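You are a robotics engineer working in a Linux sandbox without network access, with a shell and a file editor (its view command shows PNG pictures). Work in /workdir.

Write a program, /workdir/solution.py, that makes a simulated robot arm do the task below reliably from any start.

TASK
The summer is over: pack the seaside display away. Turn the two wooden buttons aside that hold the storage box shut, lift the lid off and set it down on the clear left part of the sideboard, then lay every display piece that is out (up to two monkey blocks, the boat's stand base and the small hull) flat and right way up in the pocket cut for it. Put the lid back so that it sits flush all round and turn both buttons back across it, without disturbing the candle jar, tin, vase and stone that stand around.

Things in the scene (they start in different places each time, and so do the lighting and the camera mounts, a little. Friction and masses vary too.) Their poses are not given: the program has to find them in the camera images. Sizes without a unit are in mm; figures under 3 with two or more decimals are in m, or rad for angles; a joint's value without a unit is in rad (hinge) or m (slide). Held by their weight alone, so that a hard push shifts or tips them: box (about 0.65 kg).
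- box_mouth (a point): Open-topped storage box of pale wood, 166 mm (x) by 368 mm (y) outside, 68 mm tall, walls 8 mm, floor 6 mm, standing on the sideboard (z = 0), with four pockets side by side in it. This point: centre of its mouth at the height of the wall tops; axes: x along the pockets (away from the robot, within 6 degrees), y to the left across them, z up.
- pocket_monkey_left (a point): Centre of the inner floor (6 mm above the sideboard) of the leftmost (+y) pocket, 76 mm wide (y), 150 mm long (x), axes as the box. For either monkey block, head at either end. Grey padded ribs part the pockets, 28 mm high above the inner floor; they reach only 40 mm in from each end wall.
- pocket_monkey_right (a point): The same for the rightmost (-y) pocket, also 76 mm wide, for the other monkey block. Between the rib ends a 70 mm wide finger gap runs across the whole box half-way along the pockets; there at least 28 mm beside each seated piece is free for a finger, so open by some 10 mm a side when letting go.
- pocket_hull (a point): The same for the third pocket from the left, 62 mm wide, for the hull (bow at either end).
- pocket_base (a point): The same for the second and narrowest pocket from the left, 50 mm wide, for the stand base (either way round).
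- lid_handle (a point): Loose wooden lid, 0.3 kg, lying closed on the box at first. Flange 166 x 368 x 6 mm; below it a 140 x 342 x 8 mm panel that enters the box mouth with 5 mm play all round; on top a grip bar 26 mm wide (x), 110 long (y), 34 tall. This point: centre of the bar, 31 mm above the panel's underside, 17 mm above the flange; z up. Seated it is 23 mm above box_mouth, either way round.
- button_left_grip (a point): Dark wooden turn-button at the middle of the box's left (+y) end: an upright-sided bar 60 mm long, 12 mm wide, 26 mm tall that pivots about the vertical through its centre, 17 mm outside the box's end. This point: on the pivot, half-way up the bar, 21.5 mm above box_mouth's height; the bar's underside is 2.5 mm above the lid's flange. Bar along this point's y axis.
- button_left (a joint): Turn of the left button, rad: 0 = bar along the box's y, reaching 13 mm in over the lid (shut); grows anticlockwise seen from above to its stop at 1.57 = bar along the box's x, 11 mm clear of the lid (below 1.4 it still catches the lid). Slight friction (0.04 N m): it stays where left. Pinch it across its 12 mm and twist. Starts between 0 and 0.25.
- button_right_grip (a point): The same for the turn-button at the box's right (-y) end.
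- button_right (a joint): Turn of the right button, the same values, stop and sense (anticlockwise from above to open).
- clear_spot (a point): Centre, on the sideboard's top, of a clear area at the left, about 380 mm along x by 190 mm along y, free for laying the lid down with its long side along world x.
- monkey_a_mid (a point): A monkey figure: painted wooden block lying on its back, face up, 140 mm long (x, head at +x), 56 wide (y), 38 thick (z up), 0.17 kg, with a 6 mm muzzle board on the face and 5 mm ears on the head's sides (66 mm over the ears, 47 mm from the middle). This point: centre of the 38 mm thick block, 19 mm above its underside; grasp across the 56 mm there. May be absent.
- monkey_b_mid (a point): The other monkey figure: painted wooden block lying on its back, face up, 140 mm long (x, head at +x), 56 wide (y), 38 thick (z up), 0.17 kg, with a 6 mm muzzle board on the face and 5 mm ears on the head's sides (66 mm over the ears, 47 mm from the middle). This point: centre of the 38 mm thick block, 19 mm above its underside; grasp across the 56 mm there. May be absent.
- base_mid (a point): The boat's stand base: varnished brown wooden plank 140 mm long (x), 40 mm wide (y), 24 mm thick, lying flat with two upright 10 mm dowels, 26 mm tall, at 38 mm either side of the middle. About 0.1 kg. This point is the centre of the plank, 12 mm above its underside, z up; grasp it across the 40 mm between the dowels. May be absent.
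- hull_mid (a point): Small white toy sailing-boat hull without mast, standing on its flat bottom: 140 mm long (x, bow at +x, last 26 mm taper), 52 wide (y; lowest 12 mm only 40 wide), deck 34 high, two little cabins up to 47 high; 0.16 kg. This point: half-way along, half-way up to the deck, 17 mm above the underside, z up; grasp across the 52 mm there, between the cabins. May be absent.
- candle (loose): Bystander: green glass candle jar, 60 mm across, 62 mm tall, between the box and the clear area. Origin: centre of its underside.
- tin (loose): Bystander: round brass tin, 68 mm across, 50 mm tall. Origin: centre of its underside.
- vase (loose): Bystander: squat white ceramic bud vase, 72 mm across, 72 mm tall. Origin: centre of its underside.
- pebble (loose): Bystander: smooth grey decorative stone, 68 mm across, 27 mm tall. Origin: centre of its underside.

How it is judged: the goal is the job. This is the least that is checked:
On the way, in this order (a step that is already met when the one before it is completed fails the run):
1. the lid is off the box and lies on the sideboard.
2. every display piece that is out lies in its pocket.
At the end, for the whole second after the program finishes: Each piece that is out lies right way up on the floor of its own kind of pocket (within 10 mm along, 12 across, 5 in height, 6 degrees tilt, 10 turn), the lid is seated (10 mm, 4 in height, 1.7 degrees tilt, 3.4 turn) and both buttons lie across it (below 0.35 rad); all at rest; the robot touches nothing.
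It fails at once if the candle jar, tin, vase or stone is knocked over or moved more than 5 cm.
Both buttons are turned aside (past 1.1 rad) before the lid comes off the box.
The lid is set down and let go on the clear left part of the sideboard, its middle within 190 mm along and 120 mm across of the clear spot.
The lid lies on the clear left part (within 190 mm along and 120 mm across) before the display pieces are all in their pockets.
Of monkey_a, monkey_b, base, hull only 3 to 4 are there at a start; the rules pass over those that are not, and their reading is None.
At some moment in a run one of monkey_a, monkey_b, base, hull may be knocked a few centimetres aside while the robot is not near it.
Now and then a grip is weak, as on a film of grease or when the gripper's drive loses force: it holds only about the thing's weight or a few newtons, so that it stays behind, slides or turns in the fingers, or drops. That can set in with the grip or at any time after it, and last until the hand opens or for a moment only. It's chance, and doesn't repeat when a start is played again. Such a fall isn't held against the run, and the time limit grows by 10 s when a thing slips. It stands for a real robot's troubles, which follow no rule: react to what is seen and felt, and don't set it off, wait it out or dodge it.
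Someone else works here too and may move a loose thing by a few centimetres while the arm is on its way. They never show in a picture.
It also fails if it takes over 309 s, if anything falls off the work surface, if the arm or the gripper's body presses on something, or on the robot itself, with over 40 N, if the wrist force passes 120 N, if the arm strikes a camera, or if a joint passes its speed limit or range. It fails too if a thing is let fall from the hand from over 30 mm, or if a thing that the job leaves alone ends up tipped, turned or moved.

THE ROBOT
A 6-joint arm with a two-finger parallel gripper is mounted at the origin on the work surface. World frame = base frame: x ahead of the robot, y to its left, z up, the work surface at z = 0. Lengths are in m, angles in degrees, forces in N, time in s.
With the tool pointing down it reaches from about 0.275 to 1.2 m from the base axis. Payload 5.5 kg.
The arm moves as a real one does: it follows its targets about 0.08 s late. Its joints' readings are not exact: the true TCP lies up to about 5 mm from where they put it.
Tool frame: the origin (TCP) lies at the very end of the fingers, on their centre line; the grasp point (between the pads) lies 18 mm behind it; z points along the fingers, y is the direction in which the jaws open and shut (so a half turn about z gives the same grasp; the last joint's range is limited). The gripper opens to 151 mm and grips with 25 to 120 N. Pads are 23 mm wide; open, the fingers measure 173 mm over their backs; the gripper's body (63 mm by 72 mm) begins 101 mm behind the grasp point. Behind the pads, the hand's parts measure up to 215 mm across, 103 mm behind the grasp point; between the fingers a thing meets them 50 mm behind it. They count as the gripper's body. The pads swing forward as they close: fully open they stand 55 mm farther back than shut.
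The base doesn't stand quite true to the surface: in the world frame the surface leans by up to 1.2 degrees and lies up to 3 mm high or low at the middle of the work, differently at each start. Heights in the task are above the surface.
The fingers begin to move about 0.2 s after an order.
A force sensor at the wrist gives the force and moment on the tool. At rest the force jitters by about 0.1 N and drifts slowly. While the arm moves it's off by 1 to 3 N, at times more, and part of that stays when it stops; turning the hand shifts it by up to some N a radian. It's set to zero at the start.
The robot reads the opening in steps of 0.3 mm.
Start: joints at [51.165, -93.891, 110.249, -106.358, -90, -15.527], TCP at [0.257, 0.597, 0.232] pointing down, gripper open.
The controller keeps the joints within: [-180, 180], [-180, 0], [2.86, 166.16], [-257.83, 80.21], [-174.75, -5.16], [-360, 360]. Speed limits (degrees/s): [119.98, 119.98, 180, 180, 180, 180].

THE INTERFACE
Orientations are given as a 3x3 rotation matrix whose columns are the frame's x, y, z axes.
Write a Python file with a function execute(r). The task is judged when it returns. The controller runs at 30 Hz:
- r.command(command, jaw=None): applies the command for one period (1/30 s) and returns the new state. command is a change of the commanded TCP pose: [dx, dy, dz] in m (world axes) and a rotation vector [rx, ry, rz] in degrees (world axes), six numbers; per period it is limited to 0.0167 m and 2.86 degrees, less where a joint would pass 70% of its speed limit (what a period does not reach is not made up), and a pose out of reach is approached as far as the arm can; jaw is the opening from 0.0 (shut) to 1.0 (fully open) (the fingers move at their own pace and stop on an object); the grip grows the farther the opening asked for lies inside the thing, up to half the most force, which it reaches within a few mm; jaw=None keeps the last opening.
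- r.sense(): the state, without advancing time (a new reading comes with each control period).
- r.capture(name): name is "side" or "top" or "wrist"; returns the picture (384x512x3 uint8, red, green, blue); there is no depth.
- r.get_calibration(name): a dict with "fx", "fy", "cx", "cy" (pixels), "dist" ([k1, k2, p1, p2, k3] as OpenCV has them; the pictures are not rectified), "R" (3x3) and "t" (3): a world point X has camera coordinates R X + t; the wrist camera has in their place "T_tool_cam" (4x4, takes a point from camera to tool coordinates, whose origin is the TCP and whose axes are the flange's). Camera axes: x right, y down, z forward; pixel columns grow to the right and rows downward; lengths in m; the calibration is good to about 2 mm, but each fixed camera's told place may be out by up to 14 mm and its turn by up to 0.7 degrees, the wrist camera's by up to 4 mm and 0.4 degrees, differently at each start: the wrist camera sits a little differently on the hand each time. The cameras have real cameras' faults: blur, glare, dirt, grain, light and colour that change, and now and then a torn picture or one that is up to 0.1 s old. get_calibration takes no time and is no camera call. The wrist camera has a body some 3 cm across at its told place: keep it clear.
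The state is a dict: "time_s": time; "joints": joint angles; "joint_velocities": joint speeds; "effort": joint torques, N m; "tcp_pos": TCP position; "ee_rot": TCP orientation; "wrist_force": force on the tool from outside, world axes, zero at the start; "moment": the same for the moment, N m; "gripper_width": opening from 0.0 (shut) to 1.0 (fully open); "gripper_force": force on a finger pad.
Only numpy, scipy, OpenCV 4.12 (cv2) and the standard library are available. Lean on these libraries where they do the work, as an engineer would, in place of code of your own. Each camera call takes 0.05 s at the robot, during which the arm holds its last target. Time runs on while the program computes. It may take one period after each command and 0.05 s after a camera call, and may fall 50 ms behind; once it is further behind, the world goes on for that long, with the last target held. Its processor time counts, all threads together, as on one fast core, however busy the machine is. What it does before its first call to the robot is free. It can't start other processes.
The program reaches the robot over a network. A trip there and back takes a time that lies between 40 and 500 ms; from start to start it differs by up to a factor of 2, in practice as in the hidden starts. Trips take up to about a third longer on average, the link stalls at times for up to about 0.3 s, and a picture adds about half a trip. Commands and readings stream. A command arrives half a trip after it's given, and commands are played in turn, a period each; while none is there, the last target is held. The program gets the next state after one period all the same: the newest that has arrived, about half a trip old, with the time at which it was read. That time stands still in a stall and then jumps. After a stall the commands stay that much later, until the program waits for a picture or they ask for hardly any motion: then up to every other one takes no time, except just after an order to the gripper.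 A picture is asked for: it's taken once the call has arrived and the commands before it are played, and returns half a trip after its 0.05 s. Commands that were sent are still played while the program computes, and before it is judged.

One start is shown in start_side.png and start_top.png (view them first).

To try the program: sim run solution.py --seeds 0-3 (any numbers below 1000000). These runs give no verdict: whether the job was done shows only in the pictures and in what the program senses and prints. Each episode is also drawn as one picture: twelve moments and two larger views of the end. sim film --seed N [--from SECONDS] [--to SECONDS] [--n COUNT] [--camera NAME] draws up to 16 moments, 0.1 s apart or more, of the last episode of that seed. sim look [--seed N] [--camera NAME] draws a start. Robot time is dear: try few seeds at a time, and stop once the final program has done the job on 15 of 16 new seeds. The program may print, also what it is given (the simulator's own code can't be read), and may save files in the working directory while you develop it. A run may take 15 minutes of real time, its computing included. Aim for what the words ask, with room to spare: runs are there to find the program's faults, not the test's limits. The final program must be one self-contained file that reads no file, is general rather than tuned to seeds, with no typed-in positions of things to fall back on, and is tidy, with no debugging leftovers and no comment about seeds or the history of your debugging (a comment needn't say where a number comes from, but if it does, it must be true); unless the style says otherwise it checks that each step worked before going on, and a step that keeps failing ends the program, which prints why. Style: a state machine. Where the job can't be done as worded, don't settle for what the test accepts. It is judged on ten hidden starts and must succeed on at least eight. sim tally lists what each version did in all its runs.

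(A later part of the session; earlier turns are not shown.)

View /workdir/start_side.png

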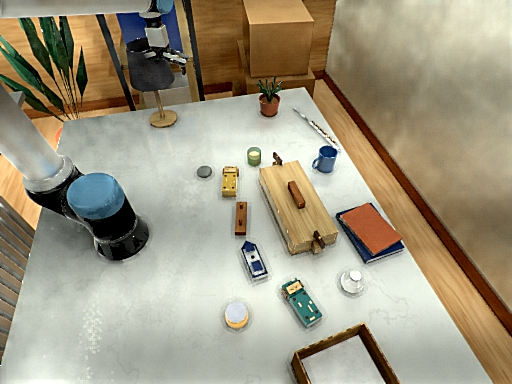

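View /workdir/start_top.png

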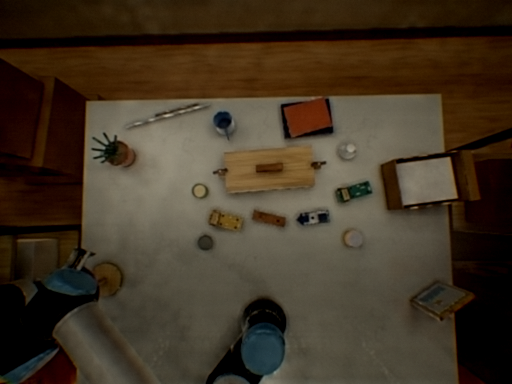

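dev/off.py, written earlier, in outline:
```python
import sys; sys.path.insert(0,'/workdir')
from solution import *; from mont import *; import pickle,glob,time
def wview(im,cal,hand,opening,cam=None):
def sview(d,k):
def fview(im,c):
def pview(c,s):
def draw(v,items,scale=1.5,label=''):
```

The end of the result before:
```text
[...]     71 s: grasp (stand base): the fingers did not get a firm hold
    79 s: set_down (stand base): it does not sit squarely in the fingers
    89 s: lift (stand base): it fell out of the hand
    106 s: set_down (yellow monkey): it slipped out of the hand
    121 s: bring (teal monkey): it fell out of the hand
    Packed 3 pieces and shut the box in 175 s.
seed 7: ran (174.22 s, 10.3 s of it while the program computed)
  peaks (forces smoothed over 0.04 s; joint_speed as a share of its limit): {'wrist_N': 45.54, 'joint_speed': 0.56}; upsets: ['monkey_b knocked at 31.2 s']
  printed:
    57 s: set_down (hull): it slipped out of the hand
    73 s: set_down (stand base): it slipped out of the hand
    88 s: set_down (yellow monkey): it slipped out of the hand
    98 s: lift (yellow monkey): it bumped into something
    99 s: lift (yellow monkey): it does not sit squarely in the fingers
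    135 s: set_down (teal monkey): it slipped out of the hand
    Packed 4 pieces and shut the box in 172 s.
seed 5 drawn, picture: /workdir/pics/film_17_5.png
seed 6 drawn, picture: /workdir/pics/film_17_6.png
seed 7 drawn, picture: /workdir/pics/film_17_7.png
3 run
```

```bash
cd /workdir; awk '$1>44 && $1<180' data/s1.txt | cut -c1-130; echo; awk '$1>44' data/s5d.txt | cut -c1-130
```

```bash
cd /workdir; awk '$1>55 && $1<135' data/s6d.txt | cut -c1-130; echo; awk '$1>80 && $1<120' data/s7d.txt | cut -c1-130
```

```text
  45.0 [16]     fit lid 2 0.85 seen 0.67 [523.2 448.    0.1] yaw 180.0 tilt 0.5
  45.0 [16]     is_at lid True [ 2.1 -0.5  0.1] tilt 0.5 yaw -0.0
  45.0 [16] survey lid
  46.9 [17]     fit teal monkey 16 None None None
  46.9 [17]     fit stand base 6 0.78 seen 0.63 [393.1 210.8  -1.3] yaw -98.0 tilt 0.0
  46.9 [17]     fit hull 10 0.78 seen 1.00 [ 428.1 -226.6    2.4] yaw 98.3 tilt 0.1
  46.9 [17]     fit yellow monkey 8 None None None
  49.5 [18]     fit teal monkey 12 0.86 seen 0.77 [ 540.4 -380.6   -0. ] yaw 100.7 tilt 0.0
  49.5 [18]     fit yellow monkey 6 None None None
  49.5 [18] next_piece box
  49.5 [18] grasp hull
  52.5 [19]     fit hull 3 0.79 seen 1.00 [ 425.  -225.2    3.5] yaw 98.5 tilt 0.0
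  52.5 [19]     neighbours []
  52.5 [19]     grasp shift 0 gap 13
  61.9 [19]     feel False [-0. -0. -0.] [-1.1  1.2  0.6]
  62.5 [19] !!! a finger landed on something
  62.5 [19] grasp hull
  64.3 [20]     fit hull 3 0.78 seen 1.00 [ 425.  -225.2    3.7] yaw 98.4 tilt 0.0
  64.3 [20]     neighbours []
  64.3 [20]     grasp shift -16 gap 13
  73.7 [20]     feel False [-0. -0. -0.] [-0.9  0.9  0.5]
  74.3 [20] !!! a finger landed on something
  74.3 [20] grasp hull
  76.2 [21]     fit hull 3 0.80 seen 1.00 [ 425.  -224.9    2.6] yaw 98.5 tilt 0.0
  76.2 [21]     neighbours []
  76.2 [21]     grasp shift 16 gap 13
  85.6 [21]     feel False [ 0. -0. -0.] [-1.3  0.9  0.4]
  86.2 [21] !!! a finger landed on something
  86.2 [21] grasp hull
  87.9 [22]     fit hull 3 0.79 seen 1.00 [ 425.  -225.1    3.4] yaw 98.4 tilt 0.0
  87.9 [22]     neighbours []
  87.9 [22]     grasp shift -32 gap 13
  87.9 [22] next_piece hull
  87.9 [22] grasp teal monkey
  90.3 [23]     fit teal monkey 3 0.77 seen 0.87 [ 540.2 -380.4    0.6] yaw 100.8 tilt 0.0
  90.3 [23]     neighbours []
  90.3 [23]     grasp shift 0 gap 13
  94.1 [23]     feel True [-0.1  0.1  0. ] [-1.   0.2  0.2]
  94.6 [23] lift teal monkey
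  95.5 [24]     fit teal monkey 1 0.63 seen 0.57 [ 540.  -380.1   21. ] yaw 100.8 tilt 0.0
  95.5 [24]     fit teal monkey 4 0.54 seen 0.62 [ 540.9 -384.    15.5] yaw 100.8 tilt 5.4
  95.5 [24]     grip [-0.2 -0.  -0.5] tilt 0.1 w 54.5 f 63
  95.5 [24] bring teal monkey
  99.0 [24] set_down teal monkey
  99.3 [25]     fit teal monkey 1 0.77 seen 0.57 [635.  116.5 112.1] yaw -174.6 tilt 0.0
  99.3 [25]     fit teal monkey 4 0.76 seen 0.57 [635.1 116.5 112.2] yaw -174.7 tilt 0.4
  99.3 [25]     fit box 3 0.83 seen 0.43 [647.    0.8   0.8] yaw 5.5 tilt 0.1
  99.3 [25]     grip [-0.2  0.  -0.7] tilt 0.1 w 54.5 f 63
 100.5 [26]     fit teal monkey 1 0.81 seen 0.57 [635.8 116.7  81.9] yaw -174.5 tilt 0.0
 100.5 [26]     fit teal monkey 4 0.81 seen 0.57 [635.9 116.7  81.9] yaw -174.5 tilt 0.1
 100.5 [26]     fit box 3 0.82 seen 0.38 [647.1   0.7   1.2] yaw 5.5 tilt 0.1
 100.5 [26]     grip [-0.1  0.  -0.8] tilt 0.1 w 54.5 f 63
 103.4 [26]     feel True [-0.2  0.   0.5] [-0.6 -0.2 -1.7]
 104.0 [26]     feel False [ 0.1 -0.   7.1] [-5.9  0.8 15.6]
 105.1 [26] check_placed teal monkey
 106.0 [27]     fit box 3 0.84 seen 0.51 [647.1   0.5   0.9] yaw 5.5 tilt 0.1
 106.0 [27]     fit teal monkey 3 0.80 seen 0.85 [636.4 116.3   8.2] yaw -174.4 tilt 0.0
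 106.0 [27]     is_at teal monkey True [ 0.4 -0.2  1.3] tilt 0.0 yaw 0.1
 106.0 [27] next_piece teal monkey
 106.0 [27] grasp stand base
 109.0 [28]     fit stand base 3 0.86 seen 0.61 [394.3 210.5  -1.4] yaw -97.9 tilt 0.0
 109.0 [28]     neighbours [array([329. , 240.4])]
 109.0 [28]     grasp shift 24 gap 13
 113.1 [28]     feel True [-0.1 -0.  -0. ] [-1.   1.   0.2]
 113.6 [28] lift stand base
 114.5 [29]     fit stand base 1 0.74 seen 0.31 [394.5 211.8  17.8] yaw -97.6 tilt 0.1
 114.5 [29]     fit stand base 4 0.73 seen 0.31 [395.  212.1  15. ] yaw -97.9 tilt 1.6
 114.5 [29]     grip [25.3 -0.2  0.8] tilt 0.1 w 37.6 f 61
 114.5 [29] !!! it does not sit squarely in the fingers
 114.5 [29] put_back stand base
 124.5 [29]     feel False [ 0.4 -0.5  4.3] [-2.9  4.8 26.1]
 125.7 [29] grasp stand base
 127.7 [30]     fit stand base 3 0.88 seen 0.61 [ 540.3 -381.7   -0.1] yaw -79.0 tilt 0.0
 127.7 [30]     neighbours []
 127.7 [30]     grasp shift 0 gap 13
 137.5 [30]     feel False [-0.  0. -0.] [-0.9  1.1  0.3]
 138.1 [30] !!! a finger landed on something
 138.1 [30] grasp stand base
 139.9 [31]     fit stand base 3 0.88 seen 0.61 [ 540.4 -381.6    0.2] yaw -79.0 tilt 0.0
 139.9 [31]     neighbours []
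 139.9 [31]     grasp shift -16 gap 13
 149.6 [31]     feel False [-0.  0. -0.] [-1.   1.3  0.5]
 150.2 [31] !!! a finger landed on something
 150.2 [31] grasp stand base
 152.0 [32]     fit stand base 3 0.88 seen 0.61 [ 540.4 -381.6    0. ] yaw -79.0 tilt 0.0
 152.0 [32]     neighbours []
 152.0 [32]     grasp shift 16 gap 13
 155.8 [32]     feel True [-0.1  0.1  0.3] [-1.4  1.2 -0.2]
 156.4 [32] lift stand base
 157.2 [33]     fit stand base 1 0.78 seen 0.34 [ 540.2 -380.9   19.5] yaw -78.9 tilt 0.0
 157.2 [33]     fit stand base 4 0.77 seen 0.33 [ 540.  -380.5   19.7] yaw -78.7 tilt 2.0
 157.2 [33]     grip [16.7 -0.   0.5] tilt 0.0 w 37.3 f 61
 157.2 [33] bring stand base
 160.6 [33] set_down stand base
 161.1 [34]     fit stand base 1 0.81 seen 0.34 [643.3  39.9 111.5] yaw 5.5 tilt 0.1
 161.1 [34]     fit stand base 4 0.79 seen 0.33 [643.2  40.3 109. ] yaw 5.1 tilt 2.4
 161.1 [34]     fit box 3 0.82 seen 0.48 [646.7   0.7   1.5] yaw 5.5 tilt 0.1
 161.1 [34]     grip [16.6 -0.   0.9] tilt 0.1 w 37.3 f 61
 162.3 [35]     fit stand base 1 0.79 seen 0.34 [642.7  40.2  82. ] yaw 5.5 tilt 0.1
 162.3 [35]     fit stand base 4 0.77 seen 0.33 [642.8  40.5  79.9] yaw 5.1 tilt 2.7
 162.3 [35]     fit box 3 0.81 seen 0.44 [646.8   0.6   1.5] yaw 5.5 tilt 0.1
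 162.3 [35]     grip [16.7 -0.1  0.8] tilt 0.1 w 37.3 f 61
 165.2 [35]     feel True [-0.1  0.   0.6] [-0.6  0.  -1. ]
 166.0 [35]     feel False [ 0.2 -0.   4.8] [-6.6  1.  17.9]
 167.1 [35] check_placed stand base
 168.0 [36]     fit box 3 0.82 seen 0.50 [646.7   0.7   1.4] yaw 5.5 tilt 0.1
 168.0 [36]     fit stand base 3 0.80 seen 0.54 [643.6  39.9   4.2] yaw 5.5 tilt 0.0
 168.0 [36]     is_at stand base True [ 0.6 -0.2 -3.2] tilt 0.0 yaw -0.0
 168.0 [36] next_piece stand base
 168.0 [36] grasp hull
 170.6 [37]     fit hull 3 0.81 seen 1.00 [ 425.  -225.1    3.2] yaw 98.4 tilt 0.0
 170.6 [37]     neighbours []
 170.6 [37]     grasp shift -32 gap 13
 174.3 [37]     feel True [-0.1  0.1  0.5] [-1.   1.4  0.1]
 175.0 [37] lift hull
 175.8 [38]     fit hull 1 0.63 seen 0.56 [ 424.6 -225.9   23.5] yaw 98.5 tilt 0.0
 175.8 [38]     fit hull 4 0.63 seen 0.56 [ 424.6 -225.8   23.2] yaw 98.5 tilt 0.1
 175.8 [38]     grip [-31.1  -0.4  -0.3] tilt 0.0 w 50.1 f 63
 175.8 [38] !!! it does not sit squarely in the fingers
 175.8 [38] put_back hull

  44.2 [16]     fit lid 2 0.81 seen 0.73 [600.  418.   -0.5] yaw -179.9 tilt 0.5
  44.2 [16]     is_at lid True [ 1.  -0.6 -0.5] tilt 0.5 yaw 0.1
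  44.2 [16] survey lid
  45.9 [17]     fit teal monkey 16 0.80 seen 0.77 [434.7 152.4  -1.8] yaw 106.8 tilt 0.0
  45.9 [17]     fit stand base 6 0.68 seen 0.63 [438.2 -26.3  -3.5] yaw -98.8 tilt 0.0
  45.9 [17]     fit hull 8 0.65 seen 1.00 [ 436.6 -228.4    4.2] yaw 102.8 tilt 0.1
  45.9 [17]     fit yellow monkey 8 None None None
  49.0 [18]     fit yellow monkey 12 0.81 seen 0.88 [ 551.7 -407.9    0.1] yaw 89.7 tilt 0.0
  49.0 [18] next_piece box
  49.0 [18] grasp hull
  51.6 [19]     fit hull 3 None None None
  51.9 [20]     fit hull 3 None None None
  51.9 [20] !!! it is not where it was
  51.9 [20] find_lost hull
  55.6 [22]     fit hull 24 0.75 seen 2.00 [ 433.6 -227.6    1.9] yaw 103.3 tilt 1.9
  55.6 [22]     is_at hull False [-208.6 -194.6   -4.1] tilt 1.9 yaw -74.2
  55.6 [22] grasp hull
  58.2 [23]     fit hull 3 None None None
  58.4 [24]     fit hull 3 None None None
  58.4 [24] !!! it is not where it was
  58.4 [24] find_lost hull
  62.0 [26]     fit hull 24 None None None
  62.0 [26] !!! it is not to be seen
  62.0 [26] find_lost hull
  66.5 [28]     fit hull 24 None None None
  66.5 [28] !!! it is not to be seen
  66.5 [28] find_lost hull
  70.8 [30]     fit hull 24 None None None
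  70.8 [30] !!! it is not to be seen
  70.8 [30] find_lost hull
  75.2 [32]     fit hull 24 0.76 seen 2.00 [ 450.7 -262.1    2.5] yaw 102.7 tilt 1.6
  75.2 [32]     is_at hull False [-190.  -228.3   -3.5] tilt 1.6 yaw -74.8
  75.2 [32] grasp hull
  77.8 [33]     fit hull 3 None None None
  78.0 [34]     fit hull 3 None None None
  78.0 [34] !!! it is not where it was
  78.0 [34] find_lost hull
  81.6 [36]     fit hull 24 0.59 seen 2.00 [ 451.3 -263.9    1.8] yaw -77.3 tilt 1.7
  81.6 [36]     is_at hull False [-189.4 -230.    -4.2] tilt 1.7 yaw -74.7
  81.6 [36] grasp hull
  84.2 [37]     fit hull 3 None None None
  84.4 [38]     fit hull 3 None None None
  84.4 [38] !!! it is not where it was
  84.4 [38] find_lost hull
  88.1 [40]     fit hull 24 0.74 seen 2.00 [ 449.9 -261.6    1.3] yaw 102.2 tilt 3.0
  88.1 [40]     is_at hull False [-190.8 -227.8   -4.7] tilt 3.0 yaw -75.3
  88.1 [40] grasp hull
  90.8 [41]     fit hull 3 None None None
  90.9 [42]     fit hull 3 None None None
  90.9 [42] !!! it is not where it was
  90.9 [42] mount [-1.7  3.2  0.4] table [ 1.1  0.5 -0. ] spot [599.1 418.6] cpu 31.1
```

```text
  55.4 [19] lift stand base
  56.1 [20]     fit stand base 1 0.67 seen 0.42 [ 531.5 -392.5   17. ] yaw 76.3 tilt 0.1
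  56.1 [20]     fit stand base 4 0.70 seen 0.51 [ 531.7 -391.7   12.7] yaw 76.3 tilt 5.2
  56.1 [20]     grip [-2.2 -0.3  1.1] tilt 0.0 w 37.3 f 61
  56.1 [20] bring stand base
  59.0 [20] DROP stand base [632.7 -49.1 111.9] 57
  59.4 [20] set_down stand base
  59.6 [21]     grip [-2.2 -0.3  1.1] tilt 0.0 w 25.7 f 0
  59.6 [21] !!! it slipped out of the hand
  59.6 [21] find_lost stand base
  63.9 [23]     fit stand base 24 0.62 seen 1.32 [652.8   4.1  19.1] yaw 178.9 tilt 6.3
  63.9 [23]     is_at stand base False [ 4.2  1.3 13.1] tilt 6.3 yaw 0.1
  63.9 [23] grasp stand base
  66.0 [24]     fit stand base 3 0.56 seen 0.61 [653.7   5.9  23.6] yaw 178.9 tilt 4.6
  66.0 [24]     neighbours []
  66.0 [24]     grasp shift 0 gap 13
  69.0 [24]     feel True [-0.1  0.   0.3] [ 0.2 -0.3 -0.5]
  70.9 [24] !!! the fingers did not get a firm hold
  70.9 [24] grasp stand base
  72.6 [25]     fit stand base 3 0.73 seen 0.61 [652.4   7.9  10.4] yaw 178.8 tilt 1.8
  72.6 [25]     neighbours []
  72.6 [25]     grasp shift 0 gap 13
  76.1 [25]     feel True [-0.1  0.   0.5] [ 0.5  0.  -0.8]
  76.7 [25] lift stand base
  77.4 [26]     fit stand base 1 0.49 seen 0.42 [651.2   7.   28.6] yaw 179.0 tilt 1.8
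  77.4 [26]     fit stand base 4 0.64 seen 0.50 [648.1   7.1  25.9] yaw 179.2 tilt 7.2
  77.4 [26]     grip [-3.1 -0.9  4.9] tilt 5.5 w 36.8 f 61
  77.4 [26] bring stand base
  78.8 [26] set_down stand base
  79.1 [27]     fit stand base 1 0.61 seen 0.50 [648.4   2.8 112.6] yaw 179.2 tilt 0.0
  79.1 [27]     fit stand base 4 0.67 seen 0.52 [650.1   3.3 102.6] yaw 178.3 tilt 0.1
  79.1 [27]     fit box 3 0.75 seen 0.61 [647.5 -37.1   0.6] yaw -1.3 tilt 0.1
  79.1 [27]     grip [-1.4 -0.6 14.2] tilt 5.4 w 36.8 f 61
  79.1 [27] !!! it does not sit squarely in the fingers
  79.1 [27] put_back stand base
  82.5 [27]     feel True [-0.2  0.   0.4] [ 0.8 -0.2  0.2]
  83.5 [27] grasp stand base
  85.3 [28]     fit stand base 3 0.73 seen 0.61 [652.5   3.3   6.9] yaw 179.0 tilt 0.0
  85.3 [28]     neighbours []
  85.3 [28]     grasp shift 0 gap 13
  88.3 [28]     feel True [-0.1  0.   0.3] [ 0.2 -0.1 -0.9]
  88.9 [28] lift stand base
  89.4 [28] !!! it fell out of the hand
  89.4 [28] find_lost stand base
  94.4 [30]     fit stand base 24 0.70 seen 1.14 [653.5   2.9   7.9] yaw 178.9 tilt 2.0
  94.4 [30]     is_at stand base True [5.1 0.6 1.4] tilt 2.0 yaw 0.2
  94.4 [30] next_piece stand base
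  94.4 [30] grasp yellow monkey
  97.5 [31]     fit yellow monkey 3 0.82 seen 0.87 [437.7 -26.    0.8] yaw 79.5 tilt 0.0
  97.5 [31]     neighbours []
  97.5 [31]     grasp shift 0 gap 13
 101.7 [31]     feel True [-0.   0.   0.6] [-0.3 -0.6 -0.7]
 102.2 [31] lift yellow monkey
 103.0 [32]     fit yellow monkey 1 0.75 seen 0.57 [437.  -25.4  21.7] yaw 79.5 tilt 0.0
 103.0 [32]     fit yellow monkey 4 0.75 seen 0.57 [437.  -25.3  21.9] yaw 79.5 tilt 0.1
 103.0 [32]     grip [-0.4 -0.7 -1.1] tilt 0.0 w 54.5 f 63
 103.0 [32] bring yellow monkey
 105.4 [32] DROP yellow monkey [ 600.9 -126.6  111.9] 55
 105.7 [32] set_down yellow monkey
 106.1 [33]     grip [-0.4 -0.7 -1.1] tilt 0.0 w 41.0 f 0
 106.1 [33] !!! it slipped out of the hand
 106.1 [33] find_lost yellow monkey
 110.3 [35]     fit yellow monkey 24 0.81 seen 1.67 [ 644.2 -159.7    7. ] yaw 176.2 tilt 0.5
 110.3 [35]     is_at yellow monkey True [-0.6 -6.1  0.4] tilt 0.5 yaw -2.5
 110.3 [35] next_piece yellow monkey
 110.3 [35] grasp teal monkey
 113.8 [36]     fit teal monkey 3 0.82 seen 0.87 [441.4 220.7   1.7] yaw 107.1 tilt 0.0
 113.8 [36]     neighbours [array([546.6, 270. ])]
 113.8 [36]     grasp shift 0 gap 13
 117.7 [36]     feel True [-0.1 -0.   0.6] [-0.  -1.  -0.6]
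 118.2 [36] lift teal monkey
 119.0 [37]     fit teal monkey 1 0.77 seen 0.57 [440.5 221.1  21.8] yaw 107.1 tilt 0.0
 119.0 [37]     fit teal monkey 4 0.78 seen 0.57 [440.3 221.6  21.6] yaw 107.1 tilt 0.7
 119.0 [37]     grip [-0.6 -0.6 -0.3] tilt 0.1 w 54.5 f 63
 119.0 [37] bring teal monkey
 120.9 [37] DROP teal monkey [564.8 137.  111.9] 106
 121.5 [37] !!! it fell out of the hand
 121.5 [37] find_lost teal monkey
 125.7 [39]     fit teal monkey 24 0.54 seen 1.73 [653.2  78.5  15.2] yaw -175.8 tilt 0.7
 125.7 [39]     is_at teal monkey False [ 3.2 -0.8  8.6] tilt 0.7 yaw 5.5
 125.7 [39] grasp teal monkey
 127.9 [40]     fit teal monkey 3 0.75 seen 0.87 [651.   79.7   8.7] yaw -176.0 tilt 0.0
 127.9 [40]     neighbours []
 127.9 [40]     grasp shift 0 gap 13
 130.8 [40]     feel True [-0.1  0.   0.3] [ 0.2 -1.   2.7]
 131.4 [40] lift teal monkey
 132.1 [41]     fit teal monkey 1 0.73 seen 0.58 [650.9  79.   28.1] yaw -176.0 tilt 0.0
 132.1 [41]     fit teal monkey 4 0.73 seen 0.57 [650.8  79.   27.7] yaw -176.0 tilt 0.0
 132.1 [41]     grip [-0.  -0.8  0.4] tilt 0.0 w 54.2 f 64
 132.1 [41] bring teal monkey
 133.4 [41] set_down teal monkey
 133.7 [42]     fit teal monkey 1 0.75 seen 0.57 [649.8  79.4 111.6] yaw 178.7 tilt 0.1
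 133.7 [42]     fit teal monkey 4 0.75 seen 0.58 [648.9  79.5 110.9] yaw 178.8 tilt 1.0
 133.7 [42]     fit box 3 0.78 seen 0.42 [649.7 -38.4   1. ] yaw -1.5 tilt 0.0
 133.7 [42]     grip [-0.2 -0.8  0.7] tilt 0.1 w 54.2 f 64

  80.1 [29]     fit yellow monkey 3 0.83 seen 0.87 [380.7 131.9  -0.4] yaw 102.2 tilt 0.0
  80.1 [29]     neighbours []
  80.1 [29]     grasp shift 0 gap 13
  83.3 [29]     feel True [-0.1  0.   0.5] [-0.6 -0.7 -0.7]
  83.9 [29] lift yellow monkey
  84.6 [30]     fit yellow monkey 1 0.81 seen 0.57 [380.5 132.4  20.3] yaw 102.3 tilt 0.1
  84.6 [30]     fit yellow monkey 4 0.81 seen 0.57 [380.4 132.7  20.2] yaw 102.3 tilt 0.4
  84.6 [30]     grip [-0.5 -0.  -0.8] tilt 0.0 w 54.5 f 63
  84.6 [30] bring yellow monkey
  87.1 [30] DROP yellow monkey [587.5 -66.1 111.9] 85
  87.6 [30] set_down yellow monkey
  88.1 [31]     grip [-0.5 -0.  -0.8] tilt 0.0 w 41.0 f 0
  88.1 [31] !!! it slipped out of the hand
  88.1 [31] find_lost yellow monkey
  92.4 [33]     fit yellow monkey 24 0.50 seen 1.68 [ 644.6 -105.6   11.9] yaw 159.4 tilt 0.8
  92.4 [33]     is_at yellow monkey False [ 0.5 14.1  5.9] tilt 0.8 yaw -17.8
  92.4 [33] grasp yellow monkey
  94.6 [34]     fit yellow monkey 3 0.48 seen 0.87 [ 645.5 -105.4   12.7] yaw 159.5 tilt 0.0
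  94.6 [34]     neighbours []
  94.6 [34]     grasp shift -40 gap 13
  97.5 [34]     feel True [-0.1  0.   0.5] [ 0.1 -0.7 -1.2]
  98.0 [34] lift yellow monkey
  98.4 [34] !!! it bumped into something
  98.4 [34] lift yellow monkey
  99.3 [35]     fit yellow monkey 1 None None None
  99.3 [35]     fit yellow monkey 4 0.46 seen 0.38 [ 646.  -105.6   54.1] yaw 159.5 tilt 2.6
  99.3 [35]     fit yellow monkey 30 0.63 seen 0.42 [ 636.9 -102.    60.5] yaw 159.7 tilt 16.2
  99.3 [35]     grip [-48.8   0.9  10.9] tilt 16.5 w 54.5 f 63
  99.3 [35] !!! it does not sit squarely in the fingers
  99.3 [35] put_back yellow monkey
 105.7 [35]     feel False [ 1.  -0.6 10. ] [-4.4  4.2 32.1]
 106.8 [35] grasp yellow monkey
 108.7 [36]     fit yellow monkey 3 0.84 seen 0.87 [432.  -26.1  -0.9] yaw 76.8 tilt 0.0
 108.7 [36]     neighbours []
 108.7 [36]     grasp shift 0 gap 13
 111.9 [36]     feel True [-0.1  0.   0.4] [-0.8 -0.8 -0.7]
 112.5 [36] lift yellow monkey
 113.3 [37]     fit yellow monkey 1 0.81 seen 0.57 [432.  -25.7  20.1] yaw 76.9 tilt 0.1
 113.3 [37]     fit yellow monkey 4 0.81 seen 0.57 [432.  -25.5  20.1] yaw 77.0 tilt 0.3
 113.3 [37]     grip [-0.4  0.  -1. ] tilt 0.0 w 54.5 f 63
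 113.3 [37] bring yellow monkey
 116.0 [37] set_down yellow monkey
 116.4 [38]     fit yellow monkey 1 0.83 seen 0.57 [ 643.3 -119.6  112.3] yaw 177.2 tilt 0.0
 116.4 [38]     fit yellow monkey 4 0.83 seen 0.57 [ 643.5 -119.7  112.4] yaw 177.2 tilt 0.1
 116.4 [38]     fit box 3 0.78 seen 0.33 [647.7  -2.7   0.3] yaw -3.1 tilt 0.1
 116.4 [38]     grip [-0.3 -0.  -1.5] tilt 0.0 w 54.5 f 63
 117.5 [39]     fit yellow monkey 1 0.82 seen 0.57 [ 641.3 -119.    81.9] yaw 176.9 tilt 0.0
 117.5 [39]     fit yellow monkey 4 0.82 seen 0.57 [ 641.4 -119.    81.9] yaw 176.9 tilt 0.3
 117.5 [39]     fit box 3 0.78 seen 0.29 [647.8  -2.8   0.2] yaw -3.1 tilt 0.1
 117.5 [39]     grip [-0.2 -0.1 -1.6] tilt 0.1 w 54.5 f 63
```

```bash
cd /workdir/dev; cat > t10.py <<'E'
from off import *
ims=[]
for sd,ks in (('5d',(17,19,22,25,26,33)),('6d',(22,23,24,25,26,27,38,39,40)),('7d',(32,33,34))):
    d=load(sd)
    for k in ks: ims.append(draw(sview(d,k),[(SH[n],f[0]) for n,f in d['shots'][k]['fits'][-1:] if f],1.25,'%s %d'%(sd,k))[:380])
mont(ims,'../pics/a.png')
d=load('5d'); v=sview(d,19); T=d['shots'][19]['poses']['hull']; f=fit([v],SH['hull'],T,LYING); print(f.score); p=v.project(apply(f.pose,SH['hull'].paint))[None]
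print(cv2.cvtColor(v.sample(v.colours,p),cv2.COLOR_RGB2HSV)[0]*[1,100,100], d['shots'][19]['im'][p[0,:,1].astype(int),p[0,:,0].astype(int)])
E
python3 t10.py
```

View /workdir/pics/a.png

```text
0.739972493623857
[[240.    8.6  10.5]
 [240.   19.9  11.9]
 [240.   16.7  11.5]
 [240.   10.9  10.7]
 [240.    8.9  10.5]
 [240.   14.1  11.1]
 [  0.    0.    9.6]
 [  0.    0.    9.6]
 [  0.    0.    9.6]
 [240.    0.7   9.6]
 [240.   15.3  11.3]
 [240.   10.1  10.6]
 [240.   19.9  11.9]
 [  0.    0.    9.6]
 [  0.    0.    9.6]
 [240.    8.5  10.5]
 [  0.    0.    9.6]
 [  0.    0.    9.6]] [[0 0 1]
 [0 0 0]
 [0 0 1]
 [0 0 1]
 [0 0 0]
 [0 0 0]
 [0 0 0]
 [0 0 0]
 [0 0 0]
 [0 0 0]
 [0 0 0]
 [0 0 0]
 [0 0 1]
 [0 0 0]
 [0 0 0]
 [0 0 0]
 [0 0 0]
 [0 0 0]]
```

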